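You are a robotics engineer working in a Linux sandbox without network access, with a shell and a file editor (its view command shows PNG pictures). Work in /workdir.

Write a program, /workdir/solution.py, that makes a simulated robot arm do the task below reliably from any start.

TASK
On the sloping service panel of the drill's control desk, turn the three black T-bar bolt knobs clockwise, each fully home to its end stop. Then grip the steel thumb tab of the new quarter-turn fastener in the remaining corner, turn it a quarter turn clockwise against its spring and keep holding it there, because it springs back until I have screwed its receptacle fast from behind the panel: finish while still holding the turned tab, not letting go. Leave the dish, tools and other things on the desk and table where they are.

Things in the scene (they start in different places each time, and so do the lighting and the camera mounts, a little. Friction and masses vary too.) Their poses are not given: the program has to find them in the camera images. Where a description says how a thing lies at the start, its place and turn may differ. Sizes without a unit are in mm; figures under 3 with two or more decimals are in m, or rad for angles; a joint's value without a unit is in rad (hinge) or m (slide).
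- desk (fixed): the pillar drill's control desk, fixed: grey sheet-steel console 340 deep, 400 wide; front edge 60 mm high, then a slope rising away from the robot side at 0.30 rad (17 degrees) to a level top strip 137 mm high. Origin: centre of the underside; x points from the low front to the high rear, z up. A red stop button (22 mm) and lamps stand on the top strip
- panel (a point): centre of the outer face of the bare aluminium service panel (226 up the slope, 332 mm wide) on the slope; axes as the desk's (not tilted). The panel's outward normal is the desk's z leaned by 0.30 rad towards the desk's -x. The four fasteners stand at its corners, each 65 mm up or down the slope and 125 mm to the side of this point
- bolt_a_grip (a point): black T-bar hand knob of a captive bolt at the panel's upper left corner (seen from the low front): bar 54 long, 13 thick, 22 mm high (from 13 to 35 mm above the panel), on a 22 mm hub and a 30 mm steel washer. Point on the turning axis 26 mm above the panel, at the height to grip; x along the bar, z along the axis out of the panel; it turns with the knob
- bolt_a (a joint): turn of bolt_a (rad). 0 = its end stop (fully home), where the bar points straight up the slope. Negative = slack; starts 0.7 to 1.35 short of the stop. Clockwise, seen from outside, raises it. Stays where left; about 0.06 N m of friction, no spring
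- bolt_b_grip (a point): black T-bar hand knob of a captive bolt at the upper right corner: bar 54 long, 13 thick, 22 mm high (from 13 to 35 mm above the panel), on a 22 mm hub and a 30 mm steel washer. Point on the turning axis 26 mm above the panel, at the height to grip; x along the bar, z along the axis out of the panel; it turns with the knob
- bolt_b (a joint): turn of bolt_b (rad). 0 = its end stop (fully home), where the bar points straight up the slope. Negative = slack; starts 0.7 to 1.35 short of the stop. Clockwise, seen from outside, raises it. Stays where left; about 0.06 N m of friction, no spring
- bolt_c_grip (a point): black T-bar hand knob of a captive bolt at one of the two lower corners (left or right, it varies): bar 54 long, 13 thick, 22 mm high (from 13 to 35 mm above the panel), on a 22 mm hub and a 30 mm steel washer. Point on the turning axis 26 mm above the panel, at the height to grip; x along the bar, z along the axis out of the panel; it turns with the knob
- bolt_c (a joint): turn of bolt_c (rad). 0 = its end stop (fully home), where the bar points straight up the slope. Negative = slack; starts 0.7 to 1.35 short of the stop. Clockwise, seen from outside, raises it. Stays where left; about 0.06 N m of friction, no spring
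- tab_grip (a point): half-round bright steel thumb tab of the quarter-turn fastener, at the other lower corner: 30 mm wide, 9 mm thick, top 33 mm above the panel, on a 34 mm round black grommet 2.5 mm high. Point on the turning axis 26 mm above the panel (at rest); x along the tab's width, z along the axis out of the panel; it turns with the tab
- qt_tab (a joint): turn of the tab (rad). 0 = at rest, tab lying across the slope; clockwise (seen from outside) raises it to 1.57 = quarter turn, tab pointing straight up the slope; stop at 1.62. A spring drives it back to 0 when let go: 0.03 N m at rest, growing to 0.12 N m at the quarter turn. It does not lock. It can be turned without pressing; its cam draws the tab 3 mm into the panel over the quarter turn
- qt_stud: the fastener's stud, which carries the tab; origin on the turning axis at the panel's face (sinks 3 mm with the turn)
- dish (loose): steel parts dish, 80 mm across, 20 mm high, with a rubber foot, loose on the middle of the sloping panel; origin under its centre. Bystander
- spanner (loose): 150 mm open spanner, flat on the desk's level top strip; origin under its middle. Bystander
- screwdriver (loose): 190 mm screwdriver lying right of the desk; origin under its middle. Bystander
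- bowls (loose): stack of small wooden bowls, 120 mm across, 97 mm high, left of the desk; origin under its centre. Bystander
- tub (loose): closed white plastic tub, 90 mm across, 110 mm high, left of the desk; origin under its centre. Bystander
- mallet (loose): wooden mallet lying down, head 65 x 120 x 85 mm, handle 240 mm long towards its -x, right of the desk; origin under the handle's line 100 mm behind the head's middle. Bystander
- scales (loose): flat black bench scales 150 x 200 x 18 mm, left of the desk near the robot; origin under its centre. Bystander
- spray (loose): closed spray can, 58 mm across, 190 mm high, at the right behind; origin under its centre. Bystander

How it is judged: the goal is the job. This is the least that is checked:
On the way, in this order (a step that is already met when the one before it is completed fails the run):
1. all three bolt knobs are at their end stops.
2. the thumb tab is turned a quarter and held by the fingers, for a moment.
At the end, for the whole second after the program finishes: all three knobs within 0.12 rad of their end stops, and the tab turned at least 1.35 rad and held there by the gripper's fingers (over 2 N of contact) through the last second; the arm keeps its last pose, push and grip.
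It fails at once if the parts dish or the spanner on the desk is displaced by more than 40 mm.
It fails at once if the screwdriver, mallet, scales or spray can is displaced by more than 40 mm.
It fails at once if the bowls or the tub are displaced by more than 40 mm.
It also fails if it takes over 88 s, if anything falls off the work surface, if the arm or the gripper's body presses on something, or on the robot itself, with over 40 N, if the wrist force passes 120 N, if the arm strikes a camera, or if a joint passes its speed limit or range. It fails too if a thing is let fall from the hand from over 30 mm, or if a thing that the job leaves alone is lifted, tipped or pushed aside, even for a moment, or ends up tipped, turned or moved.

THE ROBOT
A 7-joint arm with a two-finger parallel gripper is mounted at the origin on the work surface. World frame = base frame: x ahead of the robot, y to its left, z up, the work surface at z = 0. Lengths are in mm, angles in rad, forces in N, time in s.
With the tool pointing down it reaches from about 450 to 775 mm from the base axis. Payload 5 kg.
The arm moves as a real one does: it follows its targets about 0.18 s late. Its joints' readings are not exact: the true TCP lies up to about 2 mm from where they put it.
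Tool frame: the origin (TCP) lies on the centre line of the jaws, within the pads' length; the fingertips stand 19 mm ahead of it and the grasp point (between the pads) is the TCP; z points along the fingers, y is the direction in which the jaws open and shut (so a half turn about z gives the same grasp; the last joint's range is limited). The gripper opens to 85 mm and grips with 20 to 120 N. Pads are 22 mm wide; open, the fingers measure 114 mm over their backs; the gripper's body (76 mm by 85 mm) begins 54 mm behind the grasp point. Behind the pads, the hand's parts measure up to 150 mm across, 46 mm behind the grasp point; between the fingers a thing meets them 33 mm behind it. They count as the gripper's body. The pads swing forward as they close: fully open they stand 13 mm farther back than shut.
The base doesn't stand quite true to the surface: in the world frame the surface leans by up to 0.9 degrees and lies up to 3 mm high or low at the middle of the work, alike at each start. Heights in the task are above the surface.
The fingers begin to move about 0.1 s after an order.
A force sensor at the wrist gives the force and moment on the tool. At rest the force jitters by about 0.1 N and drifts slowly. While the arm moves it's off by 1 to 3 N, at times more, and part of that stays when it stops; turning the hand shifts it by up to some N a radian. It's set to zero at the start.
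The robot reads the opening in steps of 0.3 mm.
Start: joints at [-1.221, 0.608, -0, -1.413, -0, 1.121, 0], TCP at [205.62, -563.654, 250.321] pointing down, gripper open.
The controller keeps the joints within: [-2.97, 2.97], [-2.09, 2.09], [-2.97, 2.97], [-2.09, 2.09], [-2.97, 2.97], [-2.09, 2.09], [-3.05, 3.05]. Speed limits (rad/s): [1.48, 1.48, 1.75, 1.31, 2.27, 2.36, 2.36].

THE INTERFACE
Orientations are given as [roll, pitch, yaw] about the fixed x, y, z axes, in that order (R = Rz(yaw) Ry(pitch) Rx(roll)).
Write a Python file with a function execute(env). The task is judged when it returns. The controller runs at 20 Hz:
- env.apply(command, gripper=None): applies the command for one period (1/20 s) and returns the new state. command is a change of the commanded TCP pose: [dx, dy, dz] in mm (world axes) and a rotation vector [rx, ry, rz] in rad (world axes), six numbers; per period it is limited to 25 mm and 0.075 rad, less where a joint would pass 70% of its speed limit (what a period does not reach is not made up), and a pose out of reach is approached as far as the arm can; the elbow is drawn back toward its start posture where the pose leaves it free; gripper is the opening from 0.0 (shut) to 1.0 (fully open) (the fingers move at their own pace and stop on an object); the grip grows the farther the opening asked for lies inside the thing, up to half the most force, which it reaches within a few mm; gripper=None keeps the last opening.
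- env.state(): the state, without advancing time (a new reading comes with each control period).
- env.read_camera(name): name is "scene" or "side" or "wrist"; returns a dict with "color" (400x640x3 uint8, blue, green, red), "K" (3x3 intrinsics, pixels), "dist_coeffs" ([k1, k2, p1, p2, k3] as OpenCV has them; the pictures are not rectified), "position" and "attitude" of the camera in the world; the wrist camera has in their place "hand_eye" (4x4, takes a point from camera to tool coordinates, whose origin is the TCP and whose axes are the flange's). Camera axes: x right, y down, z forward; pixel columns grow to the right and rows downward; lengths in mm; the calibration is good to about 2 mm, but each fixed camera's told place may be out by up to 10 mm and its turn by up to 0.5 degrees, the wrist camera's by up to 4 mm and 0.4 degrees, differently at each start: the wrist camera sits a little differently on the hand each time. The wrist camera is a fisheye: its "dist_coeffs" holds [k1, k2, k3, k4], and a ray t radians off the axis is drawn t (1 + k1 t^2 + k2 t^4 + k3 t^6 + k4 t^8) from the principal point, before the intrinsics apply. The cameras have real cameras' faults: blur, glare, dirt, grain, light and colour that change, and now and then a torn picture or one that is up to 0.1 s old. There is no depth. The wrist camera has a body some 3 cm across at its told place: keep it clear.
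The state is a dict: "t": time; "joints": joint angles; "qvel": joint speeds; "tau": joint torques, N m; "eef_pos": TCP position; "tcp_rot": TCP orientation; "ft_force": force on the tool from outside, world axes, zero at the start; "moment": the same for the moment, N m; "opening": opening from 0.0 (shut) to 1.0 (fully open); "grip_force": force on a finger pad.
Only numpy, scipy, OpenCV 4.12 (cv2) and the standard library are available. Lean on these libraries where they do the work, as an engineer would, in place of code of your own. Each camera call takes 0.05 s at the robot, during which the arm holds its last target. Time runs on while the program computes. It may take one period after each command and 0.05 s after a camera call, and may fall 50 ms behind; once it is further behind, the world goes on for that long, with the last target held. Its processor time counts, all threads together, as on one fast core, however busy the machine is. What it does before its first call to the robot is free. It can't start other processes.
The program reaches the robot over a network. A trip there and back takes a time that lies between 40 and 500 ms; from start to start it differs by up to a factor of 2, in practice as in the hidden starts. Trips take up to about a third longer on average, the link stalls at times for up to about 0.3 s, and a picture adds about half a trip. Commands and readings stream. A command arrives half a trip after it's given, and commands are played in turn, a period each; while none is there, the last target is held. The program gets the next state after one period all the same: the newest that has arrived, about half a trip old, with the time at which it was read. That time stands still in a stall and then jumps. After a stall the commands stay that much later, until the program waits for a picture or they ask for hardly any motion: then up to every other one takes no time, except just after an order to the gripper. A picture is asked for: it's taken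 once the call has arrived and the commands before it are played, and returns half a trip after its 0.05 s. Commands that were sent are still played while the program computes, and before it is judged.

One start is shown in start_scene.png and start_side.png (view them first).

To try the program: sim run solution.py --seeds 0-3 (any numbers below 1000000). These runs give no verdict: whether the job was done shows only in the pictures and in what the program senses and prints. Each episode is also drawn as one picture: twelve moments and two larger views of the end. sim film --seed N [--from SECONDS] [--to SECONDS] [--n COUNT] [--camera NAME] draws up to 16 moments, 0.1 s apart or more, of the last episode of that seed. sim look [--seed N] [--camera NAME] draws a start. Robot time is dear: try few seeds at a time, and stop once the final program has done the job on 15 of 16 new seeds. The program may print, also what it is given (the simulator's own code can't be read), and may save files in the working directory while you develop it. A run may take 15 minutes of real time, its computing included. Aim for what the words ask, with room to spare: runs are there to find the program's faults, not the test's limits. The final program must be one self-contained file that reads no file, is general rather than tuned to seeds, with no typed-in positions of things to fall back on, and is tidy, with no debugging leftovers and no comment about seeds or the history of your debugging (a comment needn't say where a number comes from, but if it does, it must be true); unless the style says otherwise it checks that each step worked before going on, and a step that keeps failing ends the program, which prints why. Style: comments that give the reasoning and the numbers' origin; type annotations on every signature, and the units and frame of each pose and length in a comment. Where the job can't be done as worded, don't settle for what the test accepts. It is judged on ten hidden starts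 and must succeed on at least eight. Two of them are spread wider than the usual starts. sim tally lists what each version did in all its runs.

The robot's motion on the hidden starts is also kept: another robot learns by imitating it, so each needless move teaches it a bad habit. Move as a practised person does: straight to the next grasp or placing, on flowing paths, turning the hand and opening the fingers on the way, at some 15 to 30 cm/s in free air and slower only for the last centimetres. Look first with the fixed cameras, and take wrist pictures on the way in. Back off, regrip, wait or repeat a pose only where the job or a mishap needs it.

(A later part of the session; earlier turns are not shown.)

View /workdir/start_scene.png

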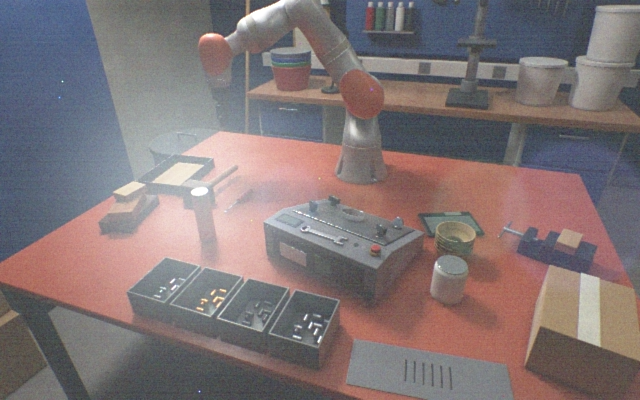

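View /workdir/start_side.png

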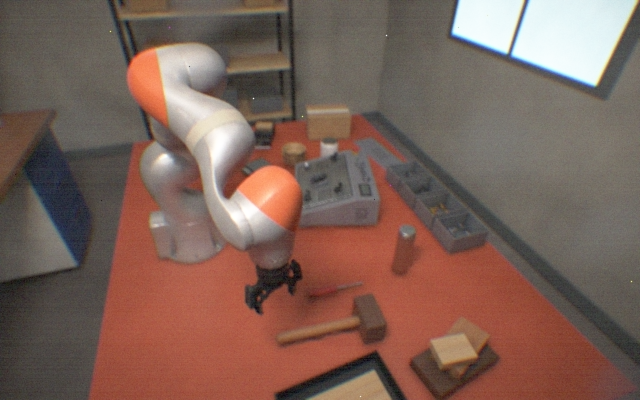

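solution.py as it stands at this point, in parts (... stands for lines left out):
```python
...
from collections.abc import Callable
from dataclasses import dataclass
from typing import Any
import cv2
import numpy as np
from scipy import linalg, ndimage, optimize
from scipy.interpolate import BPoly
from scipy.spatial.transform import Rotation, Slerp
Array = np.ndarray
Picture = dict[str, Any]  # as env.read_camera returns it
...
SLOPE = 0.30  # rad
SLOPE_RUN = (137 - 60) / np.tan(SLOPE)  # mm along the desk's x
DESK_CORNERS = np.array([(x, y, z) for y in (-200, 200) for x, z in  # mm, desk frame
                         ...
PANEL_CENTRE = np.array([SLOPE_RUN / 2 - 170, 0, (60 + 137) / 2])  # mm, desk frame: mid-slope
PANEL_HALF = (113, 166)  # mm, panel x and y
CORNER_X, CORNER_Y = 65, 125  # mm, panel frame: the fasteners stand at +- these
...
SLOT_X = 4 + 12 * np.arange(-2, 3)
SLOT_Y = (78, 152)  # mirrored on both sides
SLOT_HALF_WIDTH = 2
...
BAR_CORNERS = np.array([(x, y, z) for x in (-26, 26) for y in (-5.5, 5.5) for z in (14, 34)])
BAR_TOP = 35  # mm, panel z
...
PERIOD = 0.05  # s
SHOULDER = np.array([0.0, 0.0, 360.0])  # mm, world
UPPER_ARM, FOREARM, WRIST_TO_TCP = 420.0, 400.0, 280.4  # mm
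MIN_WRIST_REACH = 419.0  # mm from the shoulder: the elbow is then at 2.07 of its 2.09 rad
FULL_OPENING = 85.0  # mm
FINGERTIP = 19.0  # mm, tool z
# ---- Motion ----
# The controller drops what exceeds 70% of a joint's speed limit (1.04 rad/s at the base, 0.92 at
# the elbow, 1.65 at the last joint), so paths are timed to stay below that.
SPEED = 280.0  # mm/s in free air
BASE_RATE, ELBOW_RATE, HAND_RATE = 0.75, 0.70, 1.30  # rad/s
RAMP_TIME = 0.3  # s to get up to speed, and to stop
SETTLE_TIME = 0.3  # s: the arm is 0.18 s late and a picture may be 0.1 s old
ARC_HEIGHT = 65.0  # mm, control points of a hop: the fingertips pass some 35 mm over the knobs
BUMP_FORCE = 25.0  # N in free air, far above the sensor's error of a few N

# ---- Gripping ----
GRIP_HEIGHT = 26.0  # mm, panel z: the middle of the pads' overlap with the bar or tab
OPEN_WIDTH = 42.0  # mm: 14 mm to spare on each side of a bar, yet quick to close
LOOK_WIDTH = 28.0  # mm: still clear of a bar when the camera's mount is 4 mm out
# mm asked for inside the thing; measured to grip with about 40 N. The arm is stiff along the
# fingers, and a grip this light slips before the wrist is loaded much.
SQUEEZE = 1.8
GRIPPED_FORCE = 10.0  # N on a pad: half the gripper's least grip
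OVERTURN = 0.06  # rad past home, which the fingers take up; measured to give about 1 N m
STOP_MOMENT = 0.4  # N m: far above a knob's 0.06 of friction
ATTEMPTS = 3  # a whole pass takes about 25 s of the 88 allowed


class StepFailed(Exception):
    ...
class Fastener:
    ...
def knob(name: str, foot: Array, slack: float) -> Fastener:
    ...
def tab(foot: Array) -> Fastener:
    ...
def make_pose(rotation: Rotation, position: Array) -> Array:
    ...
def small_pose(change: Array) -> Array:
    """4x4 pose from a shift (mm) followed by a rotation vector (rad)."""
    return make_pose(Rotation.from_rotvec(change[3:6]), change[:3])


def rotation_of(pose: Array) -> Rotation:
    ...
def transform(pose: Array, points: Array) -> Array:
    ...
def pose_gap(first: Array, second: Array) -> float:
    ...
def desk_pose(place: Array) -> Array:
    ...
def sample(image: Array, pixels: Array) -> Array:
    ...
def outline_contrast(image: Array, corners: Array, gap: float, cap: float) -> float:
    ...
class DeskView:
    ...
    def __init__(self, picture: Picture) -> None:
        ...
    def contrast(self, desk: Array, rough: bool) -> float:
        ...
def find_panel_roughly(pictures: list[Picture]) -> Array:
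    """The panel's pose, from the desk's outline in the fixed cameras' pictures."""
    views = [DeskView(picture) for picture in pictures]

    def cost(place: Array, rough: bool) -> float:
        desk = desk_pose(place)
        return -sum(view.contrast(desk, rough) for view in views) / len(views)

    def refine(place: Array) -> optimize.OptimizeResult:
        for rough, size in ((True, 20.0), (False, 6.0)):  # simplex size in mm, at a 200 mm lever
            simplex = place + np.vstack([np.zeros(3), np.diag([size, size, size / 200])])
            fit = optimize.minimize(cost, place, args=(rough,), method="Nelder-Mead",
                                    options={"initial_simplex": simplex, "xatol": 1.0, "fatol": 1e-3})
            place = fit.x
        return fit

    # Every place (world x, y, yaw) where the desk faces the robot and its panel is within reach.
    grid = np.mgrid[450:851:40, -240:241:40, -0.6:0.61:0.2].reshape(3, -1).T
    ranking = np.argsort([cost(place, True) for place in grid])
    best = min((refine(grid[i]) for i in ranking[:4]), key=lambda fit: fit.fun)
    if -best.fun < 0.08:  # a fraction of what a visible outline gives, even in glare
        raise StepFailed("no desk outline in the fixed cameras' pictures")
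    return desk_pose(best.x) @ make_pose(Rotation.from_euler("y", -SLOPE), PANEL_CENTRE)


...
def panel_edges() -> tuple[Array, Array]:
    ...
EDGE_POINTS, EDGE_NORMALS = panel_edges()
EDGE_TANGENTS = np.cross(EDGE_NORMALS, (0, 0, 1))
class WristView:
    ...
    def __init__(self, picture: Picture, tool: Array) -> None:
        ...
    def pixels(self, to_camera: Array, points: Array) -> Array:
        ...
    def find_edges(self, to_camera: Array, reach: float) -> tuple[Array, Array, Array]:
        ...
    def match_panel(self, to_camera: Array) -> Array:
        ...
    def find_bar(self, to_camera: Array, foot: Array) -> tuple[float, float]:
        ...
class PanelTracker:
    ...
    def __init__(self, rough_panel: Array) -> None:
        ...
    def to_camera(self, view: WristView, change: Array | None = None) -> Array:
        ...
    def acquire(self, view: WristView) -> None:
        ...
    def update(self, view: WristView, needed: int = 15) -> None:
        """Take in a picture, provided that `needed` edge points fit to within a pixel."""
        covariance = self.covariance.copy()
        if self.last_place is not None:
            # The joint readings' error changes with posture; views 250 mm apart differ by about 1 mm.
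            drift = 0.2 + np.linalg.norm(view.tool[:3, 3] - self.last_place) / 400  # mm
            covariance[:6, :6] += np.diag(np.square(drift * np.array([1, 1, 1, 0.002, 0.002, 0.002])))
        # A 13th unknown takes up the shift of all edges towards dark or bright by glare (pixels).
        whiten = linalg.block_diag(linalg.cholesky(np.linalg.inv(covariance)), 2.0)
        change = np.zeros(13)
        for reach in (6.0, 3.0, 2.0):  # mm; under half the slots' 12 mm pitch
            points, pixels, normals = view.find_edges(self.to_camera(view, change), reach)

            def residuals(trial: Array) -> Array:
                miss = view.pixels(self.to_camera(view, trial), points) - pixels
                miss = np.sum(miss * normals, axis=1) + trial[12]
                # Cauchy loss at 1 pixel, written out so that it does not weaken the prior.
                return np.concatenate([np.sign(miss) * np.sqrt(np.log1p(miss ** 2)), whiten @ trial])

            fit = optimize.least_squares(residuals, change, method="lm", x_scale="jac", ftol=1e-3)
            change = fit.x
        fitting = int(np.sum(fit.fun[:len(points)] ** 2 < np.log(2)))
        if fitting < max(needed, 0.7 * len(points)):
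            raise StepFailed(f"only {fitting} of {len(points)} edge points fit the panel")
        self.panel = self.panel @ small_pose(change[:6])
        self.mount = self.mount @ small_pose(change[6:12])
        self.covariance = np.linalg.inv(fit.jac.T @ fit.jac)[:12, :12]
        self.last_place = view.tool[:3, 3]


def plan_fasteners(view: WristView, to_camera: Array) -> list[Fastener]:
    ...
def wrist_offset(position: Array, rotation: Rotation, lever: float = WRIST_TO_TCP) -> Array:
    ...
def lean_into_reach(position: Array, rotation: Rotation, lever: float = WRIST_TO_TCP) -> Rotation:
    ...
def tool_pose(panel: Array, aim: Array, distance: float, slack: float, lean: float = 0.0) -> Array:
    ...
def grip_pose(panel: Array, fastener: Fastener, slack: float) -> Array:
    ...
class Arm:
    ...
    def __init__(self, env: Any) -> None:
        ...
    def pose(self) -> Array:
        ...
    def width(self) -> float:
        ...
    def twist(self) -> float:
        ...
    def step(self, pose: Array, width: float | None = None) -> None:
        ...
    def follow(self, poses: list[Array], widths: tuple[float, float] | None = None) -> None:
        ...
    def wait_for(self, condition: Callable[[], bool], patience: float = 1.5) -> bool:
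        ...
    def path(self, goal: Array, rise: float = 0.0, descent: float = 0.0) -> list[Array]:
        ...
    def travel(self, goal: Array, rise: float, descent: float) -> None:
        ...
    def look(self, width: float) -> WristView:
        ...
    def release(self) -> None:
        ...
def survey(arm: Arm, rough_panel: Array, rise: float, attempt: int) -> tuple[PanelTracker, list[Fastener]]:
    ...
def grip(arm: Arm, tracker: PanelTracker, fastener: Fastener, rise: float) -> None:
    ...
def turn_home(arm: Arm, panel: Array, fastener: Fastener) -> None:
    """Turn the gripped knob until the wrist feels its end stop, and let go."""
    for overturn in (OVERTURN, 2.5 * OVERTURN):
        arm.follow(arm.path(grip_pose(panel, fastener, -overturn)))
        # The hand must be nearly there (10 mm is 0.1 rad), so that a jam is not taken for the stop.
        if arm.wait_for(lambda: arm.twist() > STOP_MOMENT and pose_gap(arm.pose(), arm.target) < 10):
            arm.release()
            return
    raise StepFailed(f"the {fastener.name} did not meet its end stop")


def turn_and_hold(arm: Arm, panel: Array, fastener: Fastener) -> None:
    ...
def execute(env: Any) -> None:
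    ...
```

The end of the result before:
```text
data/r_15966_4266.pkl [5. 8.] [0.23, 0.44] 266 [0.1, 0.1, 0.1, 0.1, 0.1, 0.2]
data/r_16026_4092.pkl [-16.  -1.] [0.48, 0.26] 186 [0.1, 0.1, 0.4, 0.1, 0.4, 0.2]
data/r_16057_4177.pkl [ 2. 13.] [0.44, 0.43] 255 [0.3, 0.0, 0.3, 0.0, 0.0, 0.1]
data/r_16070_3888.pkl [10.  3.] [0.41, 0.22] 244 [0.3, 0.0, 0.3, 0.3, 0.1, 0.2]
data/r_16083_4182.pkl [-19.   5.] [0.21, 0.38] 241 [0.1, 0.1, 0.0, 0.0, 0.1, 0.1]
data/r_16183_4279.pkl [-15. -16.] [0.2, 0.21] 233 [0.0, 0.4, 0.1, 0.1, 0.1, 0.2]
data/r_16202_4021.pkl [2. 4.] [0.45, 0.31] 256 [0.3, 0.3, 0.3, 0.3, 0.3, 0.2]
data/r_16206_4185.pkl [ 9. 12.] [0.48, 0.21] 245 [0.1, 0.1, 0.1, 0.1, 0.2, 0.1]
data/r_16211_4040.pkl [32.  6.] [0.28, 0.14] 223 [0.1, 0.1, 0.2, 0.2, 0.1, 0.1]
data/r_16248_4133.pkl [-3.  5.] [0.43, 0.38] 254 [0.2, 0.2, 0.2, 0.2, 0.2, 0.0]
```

```bash
cd /workdir; python3 - <<'E'
s=open('solution.py').read()
def rep(a,b):
    global s
    assert s.count(a)==1,a
    s=s.replace(a,b)
rep('''# mm asked for inside the thing; measured to grip with about 40 N. The arm is stiff along the
# fingers, and a grip this light slips before the wrist is loaded much.
SQUEEZE = 1.8
''','''SQUEEZE = 1.8  # mm asked for inside the thing; measured to give a light grip of about 40 N
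''')
rep("some 35 mm over","some 45 mm over")
rep("panel z: the middle of","panel z: about the middle of")
rep("under half the slots'","at most half the slots'")
rep("from a shift (mm) followed by a rotation vector (rad).","from six numbers: a position (mm) and a rotation vector (rad).")
rep("# Every place (world x, y, yaw) where the desk faces the robot and its panel is within reach.","# Places (world x mm, y mm, yaw rad) across the arm's reach, with the slope towards the robot.")
rep('''    """Turn the gripped knob until the wrist feels its end stop, and let go."""
    for overturn in (OVERTURN, 2.5 * OVERTURN):
''','''    """Turn the gripped knob until the wrist feels its end stop, and let go."""
    for overturn in (OVERTURN, 2.5 * OVERTURN):  # the second only if the stop was not felt
''')
open('solution.py','w').write(s)
E
sim run solution.py --seeds 200-207
```

```text
seed 200: ran (21.56 s, 0.42 s of it while the program computed)
  peaks (forces smoothed over 0.04 s; joint_speed as a share of its limit): {'wrist_N': 19.49, 'joint_speed': 0.46}
  printed:
    The three knobs are home and the tab is held at its quarter turn.
seed 201: ran (23.25 s, 0.44 s of it while the program computed)
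  peaks (forces smoothed over 0.04 s; joint_speed as a share of its limit): {'wrist_N': 21.85, 'joint_speed': 0.5}
  printed:
    The three knobs are home and the tab is held at its quarter turn.
seed 202: ran (21.6 s, 0.35 s of it while the program computed)
  peaks (forces smoothed over 0.04 s; joint_speed as a share of its limit): {'wrist_N': 15.73, 'joint_speed': 0.49}
  printed:
    The three knobs are home and the tab is held at its quarter turn.
seed 203: ran (22.32 s, 0.4 s of it while the program computed)
  peaks (forces smoothed over 0.04 s; joint_speed as a share of its limit): {'wrist_N': 31.2, 'joint_speed': 0.49}
  printed:
    The three knobs are home and the tab is held at its quarter turn.
seed 204: ran (23.07 s, 0.49 s of it while the program computed)
  peaks (forces smoothed over 0.04 s; joint_speed as a share of its limit): {'wrist_N': 25.69, 'joint_speed': 0.5}
  printed:
    The three knobs are home and the tab is held at its quarter turn.
seed 205: ran (22.3 s, 0.33 s of it while the program computed)
  peaks (forces smoothed over 0.04 s; joint_speed as a share of its limit): {'wrist_N': 20.17, 'joint_speed': 0.48}
  printed:
    The three knobs are home and the tab is held at its quarter turn.
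seed 206: ran (22.3 s, 0.4 s of it while the program computed)
  peaks (forces smoothed over 0.04 s; joint_speed as a share of its limit): {'wrist_N': 25.68, 'joint_speed': 0.49}
  printed:
    The three knobs are home and the tab is held at its quarter turn.
seed 207: ran (23.42 s, 0.28 s of it while the program computed)
  peaks (forces smoothed over 0.04 s; joint_speed as a share of its limit): {'wrist_N': 16.03, 'joint_speed': 0.49}
  printed:
    The three knobs are home and the tab is held at its quarter turn.
seed 200 drawn, picture: /workdir/pics/film_30_200.png
seed 201 drawn, picture: /workdir/pics/film_30_201.png
seed 202 drawn, picture: /workdir/pics/film_30_202.png
seed 203 drawn, picture: /workdir/pics/film_30_203.png
seed 204 drawn, picture: /workdir/pics/film_30_204.png
seed 205 drawn, picture: /workdir/pics/film_30_205.png
seed 206 drawn, picture: /workdir/pics/film_30_206.png
seed 207 drawn, picture: /workdir/pics/film_30_207.png
8 run
```

```bash
cd /workdir; sim run solution.py --seeds 208-215 | grep -v drawn; python3 - <<'E'
import cv2,numpy as np,glob
for n,r in(('a',range(200,208)),('b',range(208,216))):
    t=[cv2.resize(cv2.imread(glob.glob(f'pics/film_*_{s}.png')[0])[675:],None,fx=.8,fy=.8,interpolation=cv2.INTER_AREA) for s in r]
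    cv2.imwrite(f'pics/{n}.png',np.hstack([np.vstack(t[:4]),np.vstack(t[4:])]))
E
sim tally solution.py
```

View /workdir/pics/a.png

View /workdir/pics/b.png

```text
seed 208: ran (22.3 s, 0.35 s of it while the program computed)
  peaks (forces smoothed over 0.04 s; joint_speed as a share of its limit): {'wrist_N': 19.03, 'joint_speed': 0.44}
  printed:
    The three knobs are home and the tab is held at its quarter turn.
seed 209: ran (22.67 s, 0.31 s of it while the program computed)
  peaks (forces smoothed over 0.04 s; joint_speed as a share of its limit): {'wrist_N': 13.19, 'joint_speed': 0.5}
  printed:
    The three knobs are home and the tab is held at its quarter turn.
seed 210: ran (22.09 s, 0.47 s of it while the program computed)
  peaks (forces smoothed over 0.04 s; joint_speed as a share of its limit): {'wrist_N': 25.26, 'joint_speed': 0.48}
  printed:
    The three knobs are home and the tab is held at its quarter turn.
seed 211: ran (23.15 s, 0.32 s of it while the program computed)
  peaks (forces smoothed over 0.04 s; joint_speed as a share of its limit): {'wrist_N': 20.49, 'joint_speed': 0.5}
  printed:
    The three knobs are home and the tab is held at its quarter turn.
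seed 212: ran (21.33 s, 0.41 s of it while the program computed)
  peaks (forces smoothed over 0.04 s; joint_speed as a share of its limit): {'wrist_N': 19.17, 'joint_speed': 0.49}
  printed:
    The three knobs are home and the tab is held at its quarter turn.
seed 213: ran (22.64 s, 0.43 s of it while the program computed)
  peaks (forces smoothed over 0.04 s; joint_speed as a share of its limit): {'wrist_N': 18.02, 'joint_speed': 0.5}
  printed:
    The three knobs are home and the tab is held at its quarter turn.
seed 214: ran (22.37 s, 0.34 s of it while the program computed)
  peaks (forces smoothed over 0.04 s; joint_speed as a share of its limit): {'wrist_N': 20.62, 'joint_speed': 0.53}
  printed:
    The three knobs are home and the tab is held at its quarter turn.
seed 215: ran (22.85 s, 0.45 s of it while the program computed)
  peaks (forces smoothed over 0.04 s; joint_speed as a share of its limit): {'wrist_N': 26.78, 'joint_speed': 0.52}
  printed:
    The three knobs are home and the tab is held at its quarter turn.
8 run
version 1, probe0.py: 1 runs, on seeds 0; peak wrist force 0 N, highest fall 0 mm, largest shift of a thing to be left alone 0 mm
version 2, probe0.py: 7 runs, on seeds 1-7; peak wrist force 0 N, highest fall 0 mm, largest shift of a thing to be left alone 0 mm
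version 3, probe1.py: 3 runs, on seeds 0,4-5; peak wrist force 2 N, highest fall 0 mm, largest shift of a thing to be left alone 0 mm
version 4, dev.py: 2 runs, on seeds 0,4; peak wrist force 103 N, highest fall 0 mm, largest shift of a thing to be left alone 0 mm
version 5, dev.py: 1 runs, on seeds 4; peak wrist force 34 N, highest fall 0 mm, largest shift of a thing to be left alone 0 mm
version 6, dev.py: 3 runs, on seeds 1-3; peak wrist force 35 N, highest fall 0 mm, largest shift of a thing to be left alone 0 mm
version 7, dev.py: 4 runs, on seeds 10-13; peak wrist force 34 N, highest fall 0 mm, largest shift of a thing to be left alone 0 mm
version 8, fault.py: 1 runs, on seeds 14; peak wrist force 37 N, highest fall 0 mm, largest shift of a thing to be left alone 0 mm
version 9, solution.py as it stands: 16 runs, on seeds 200-215; peak wrist force 31 N, highest fall 0 mm, largest shift of a thing to be left alone 0 mm
```

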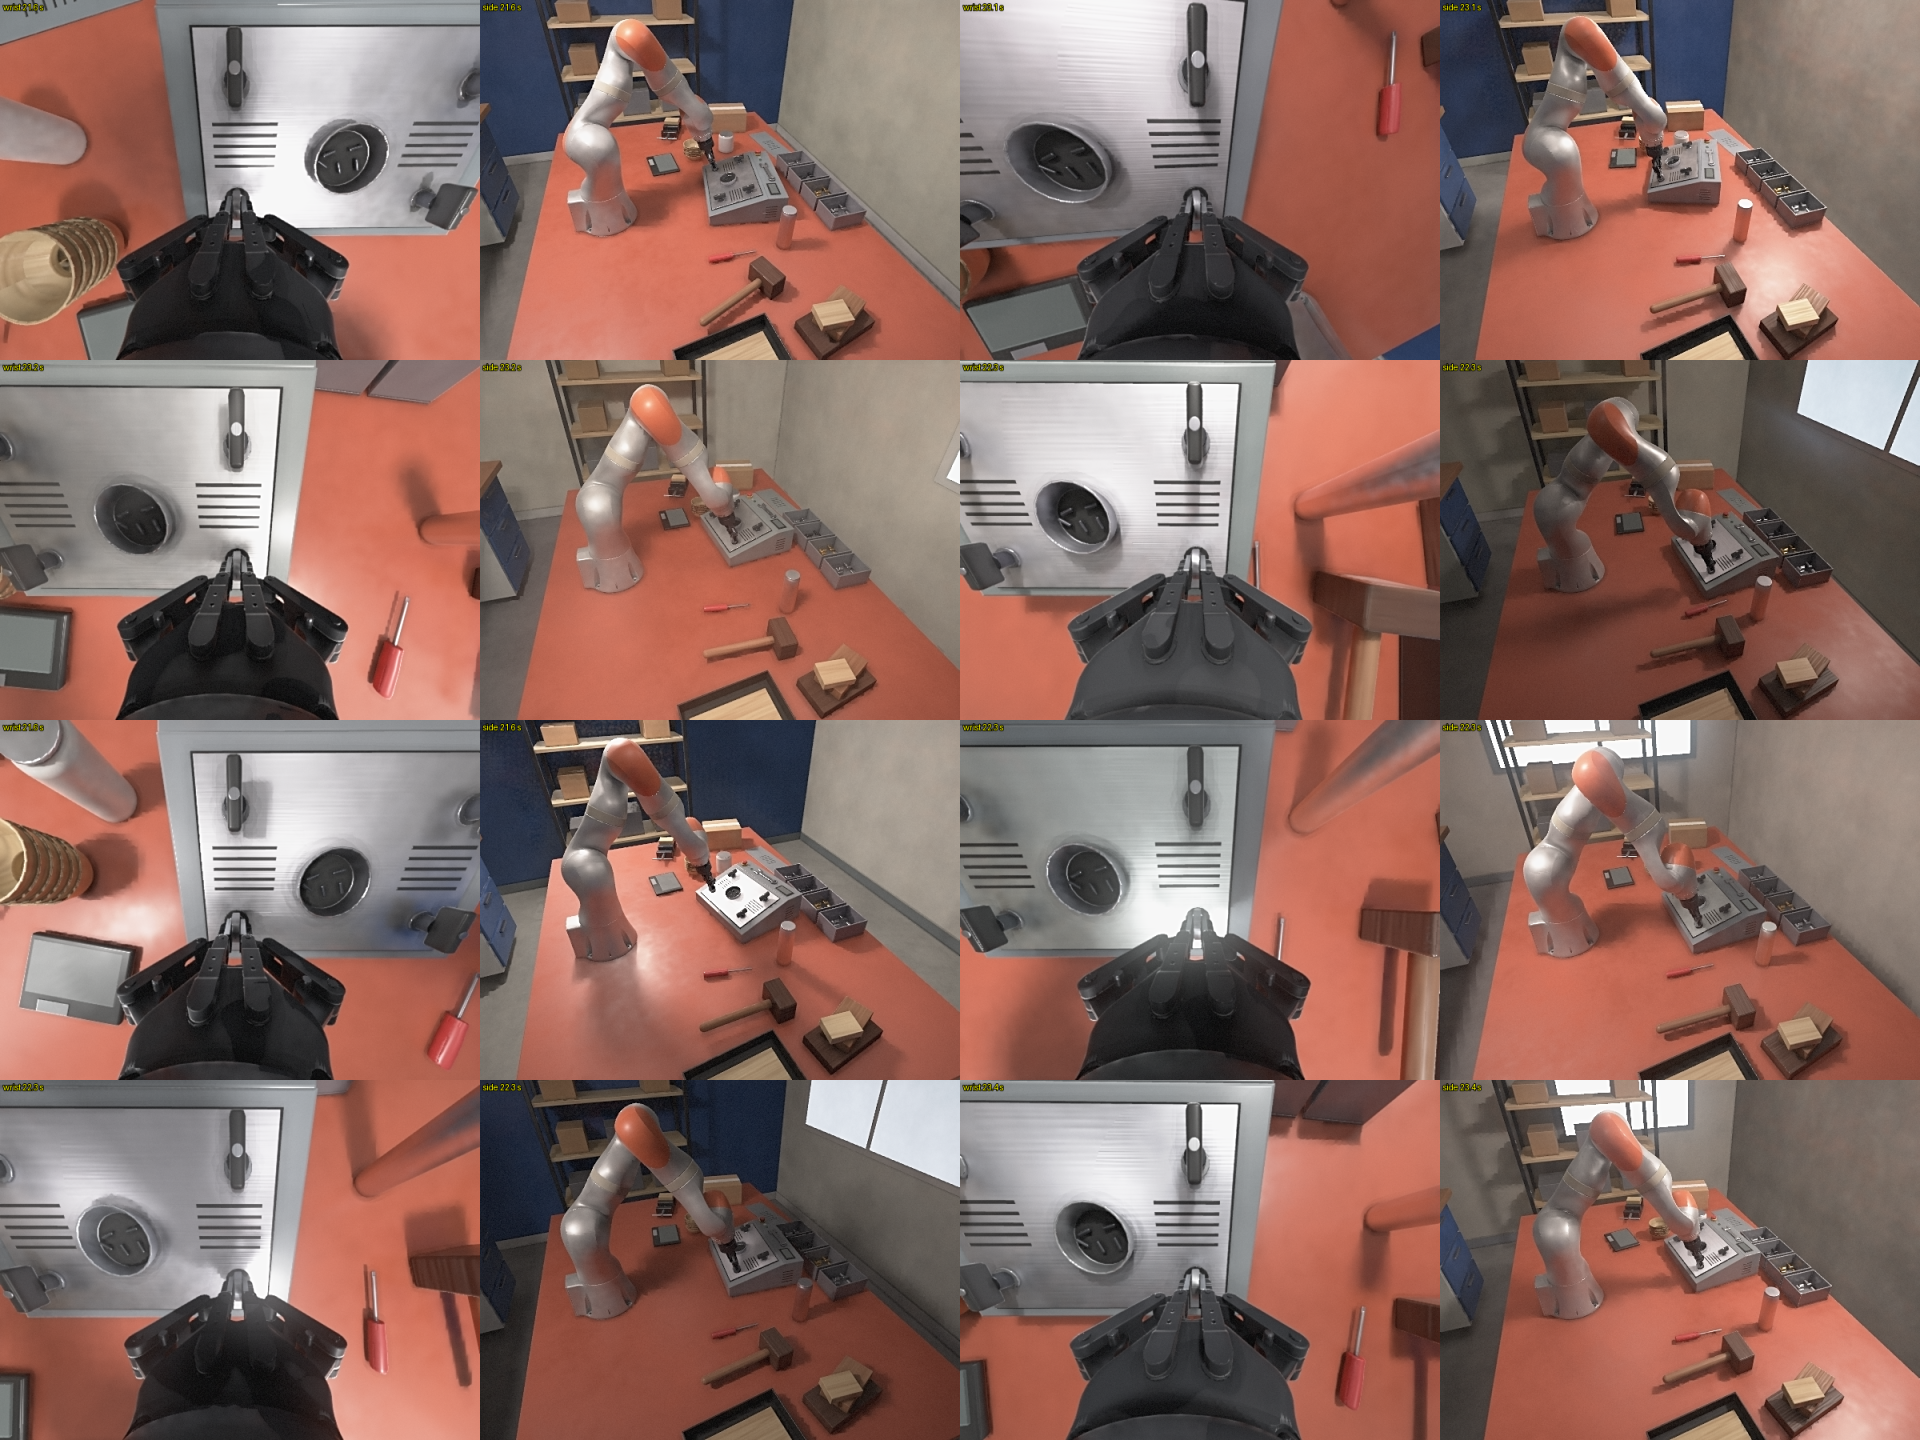

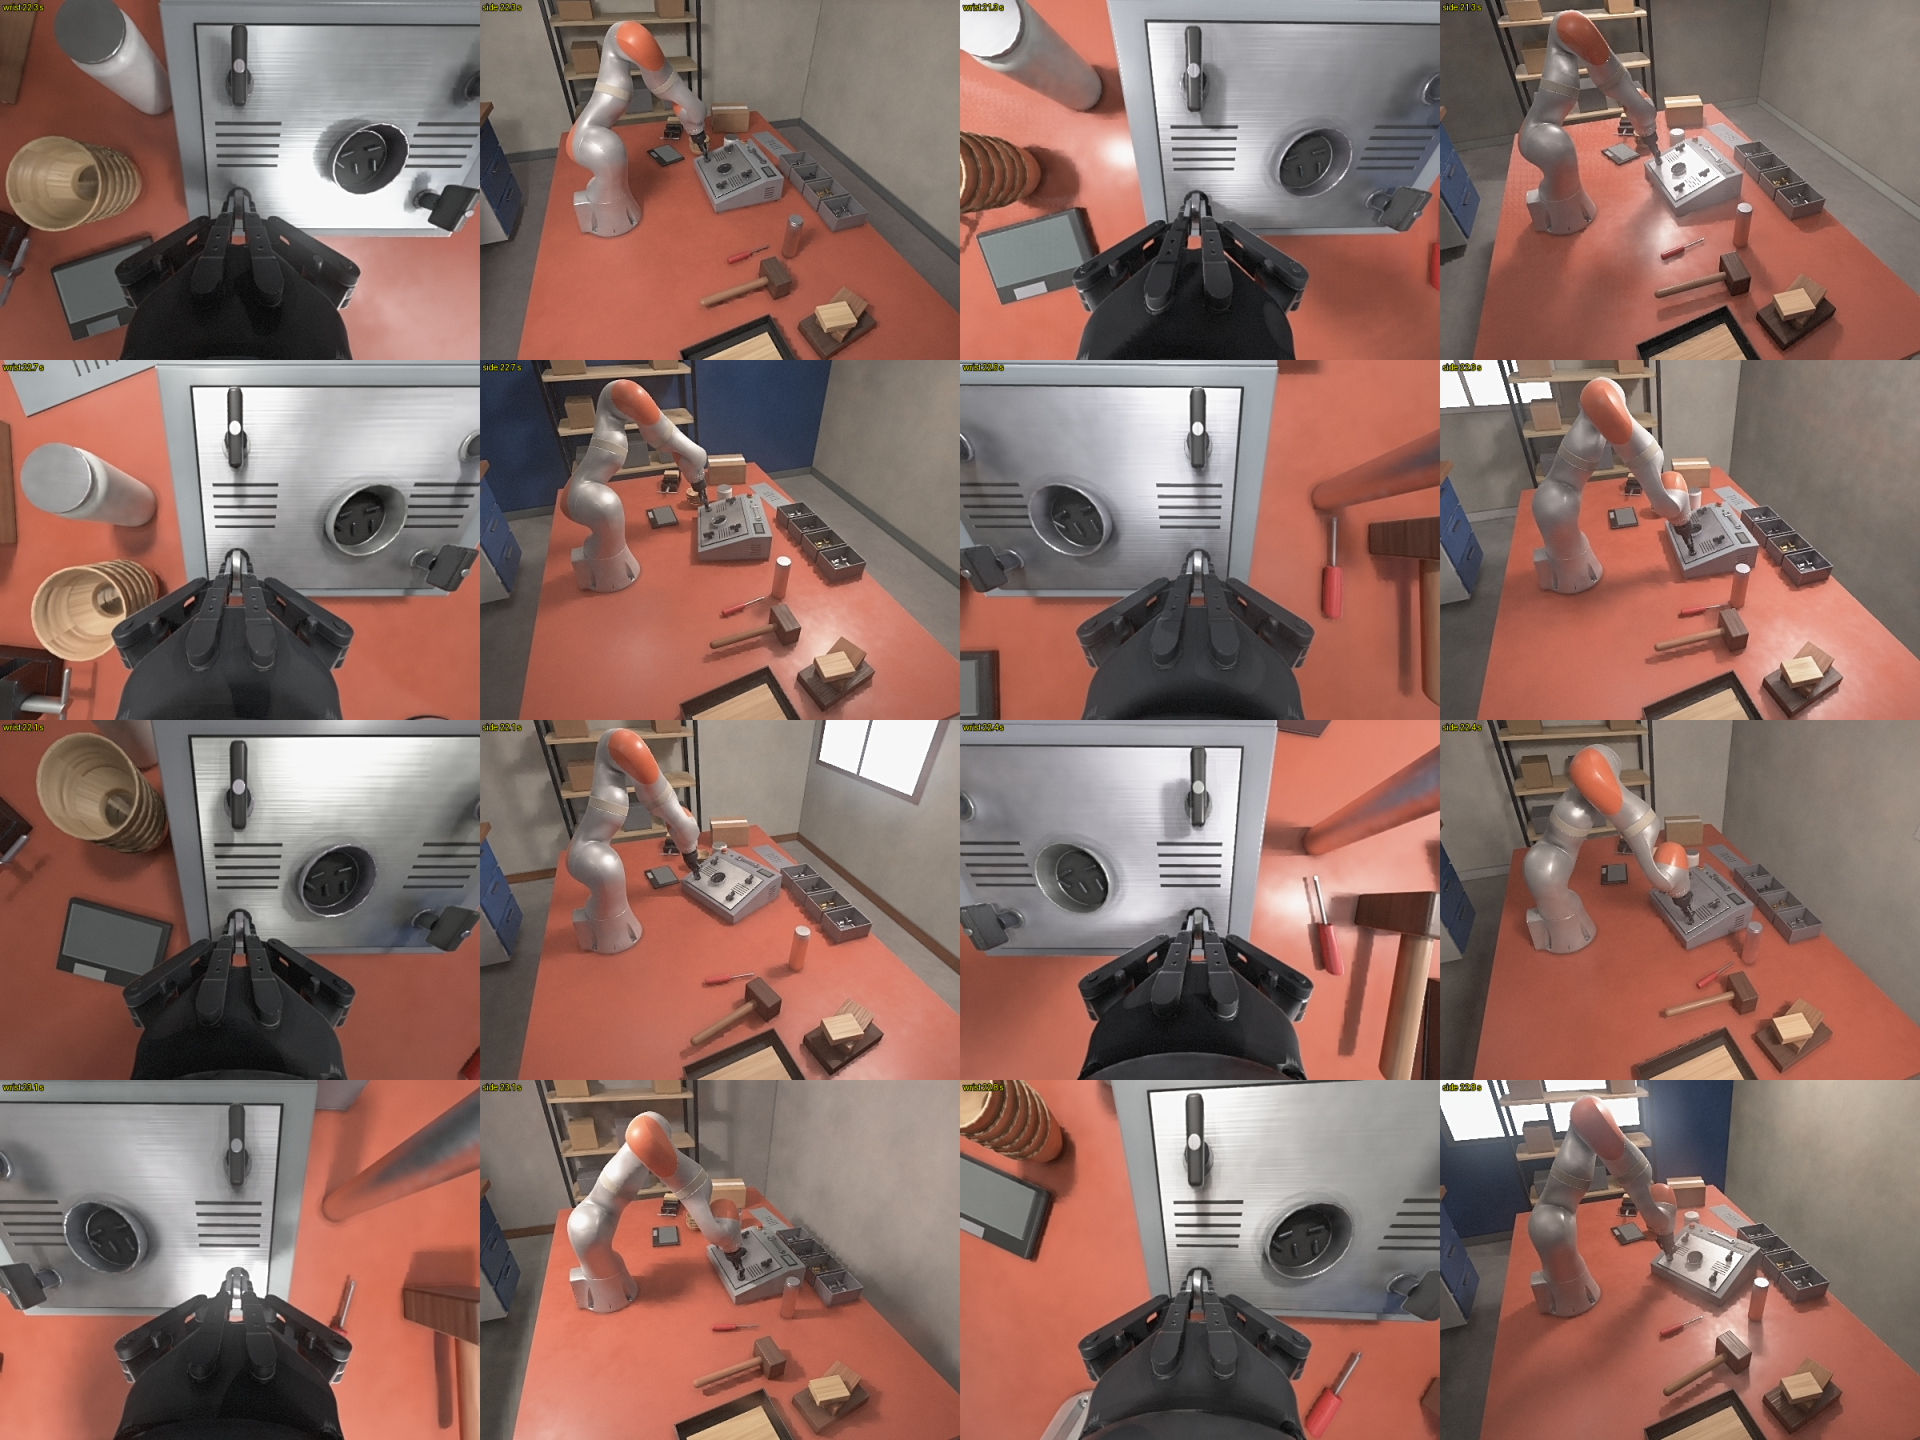

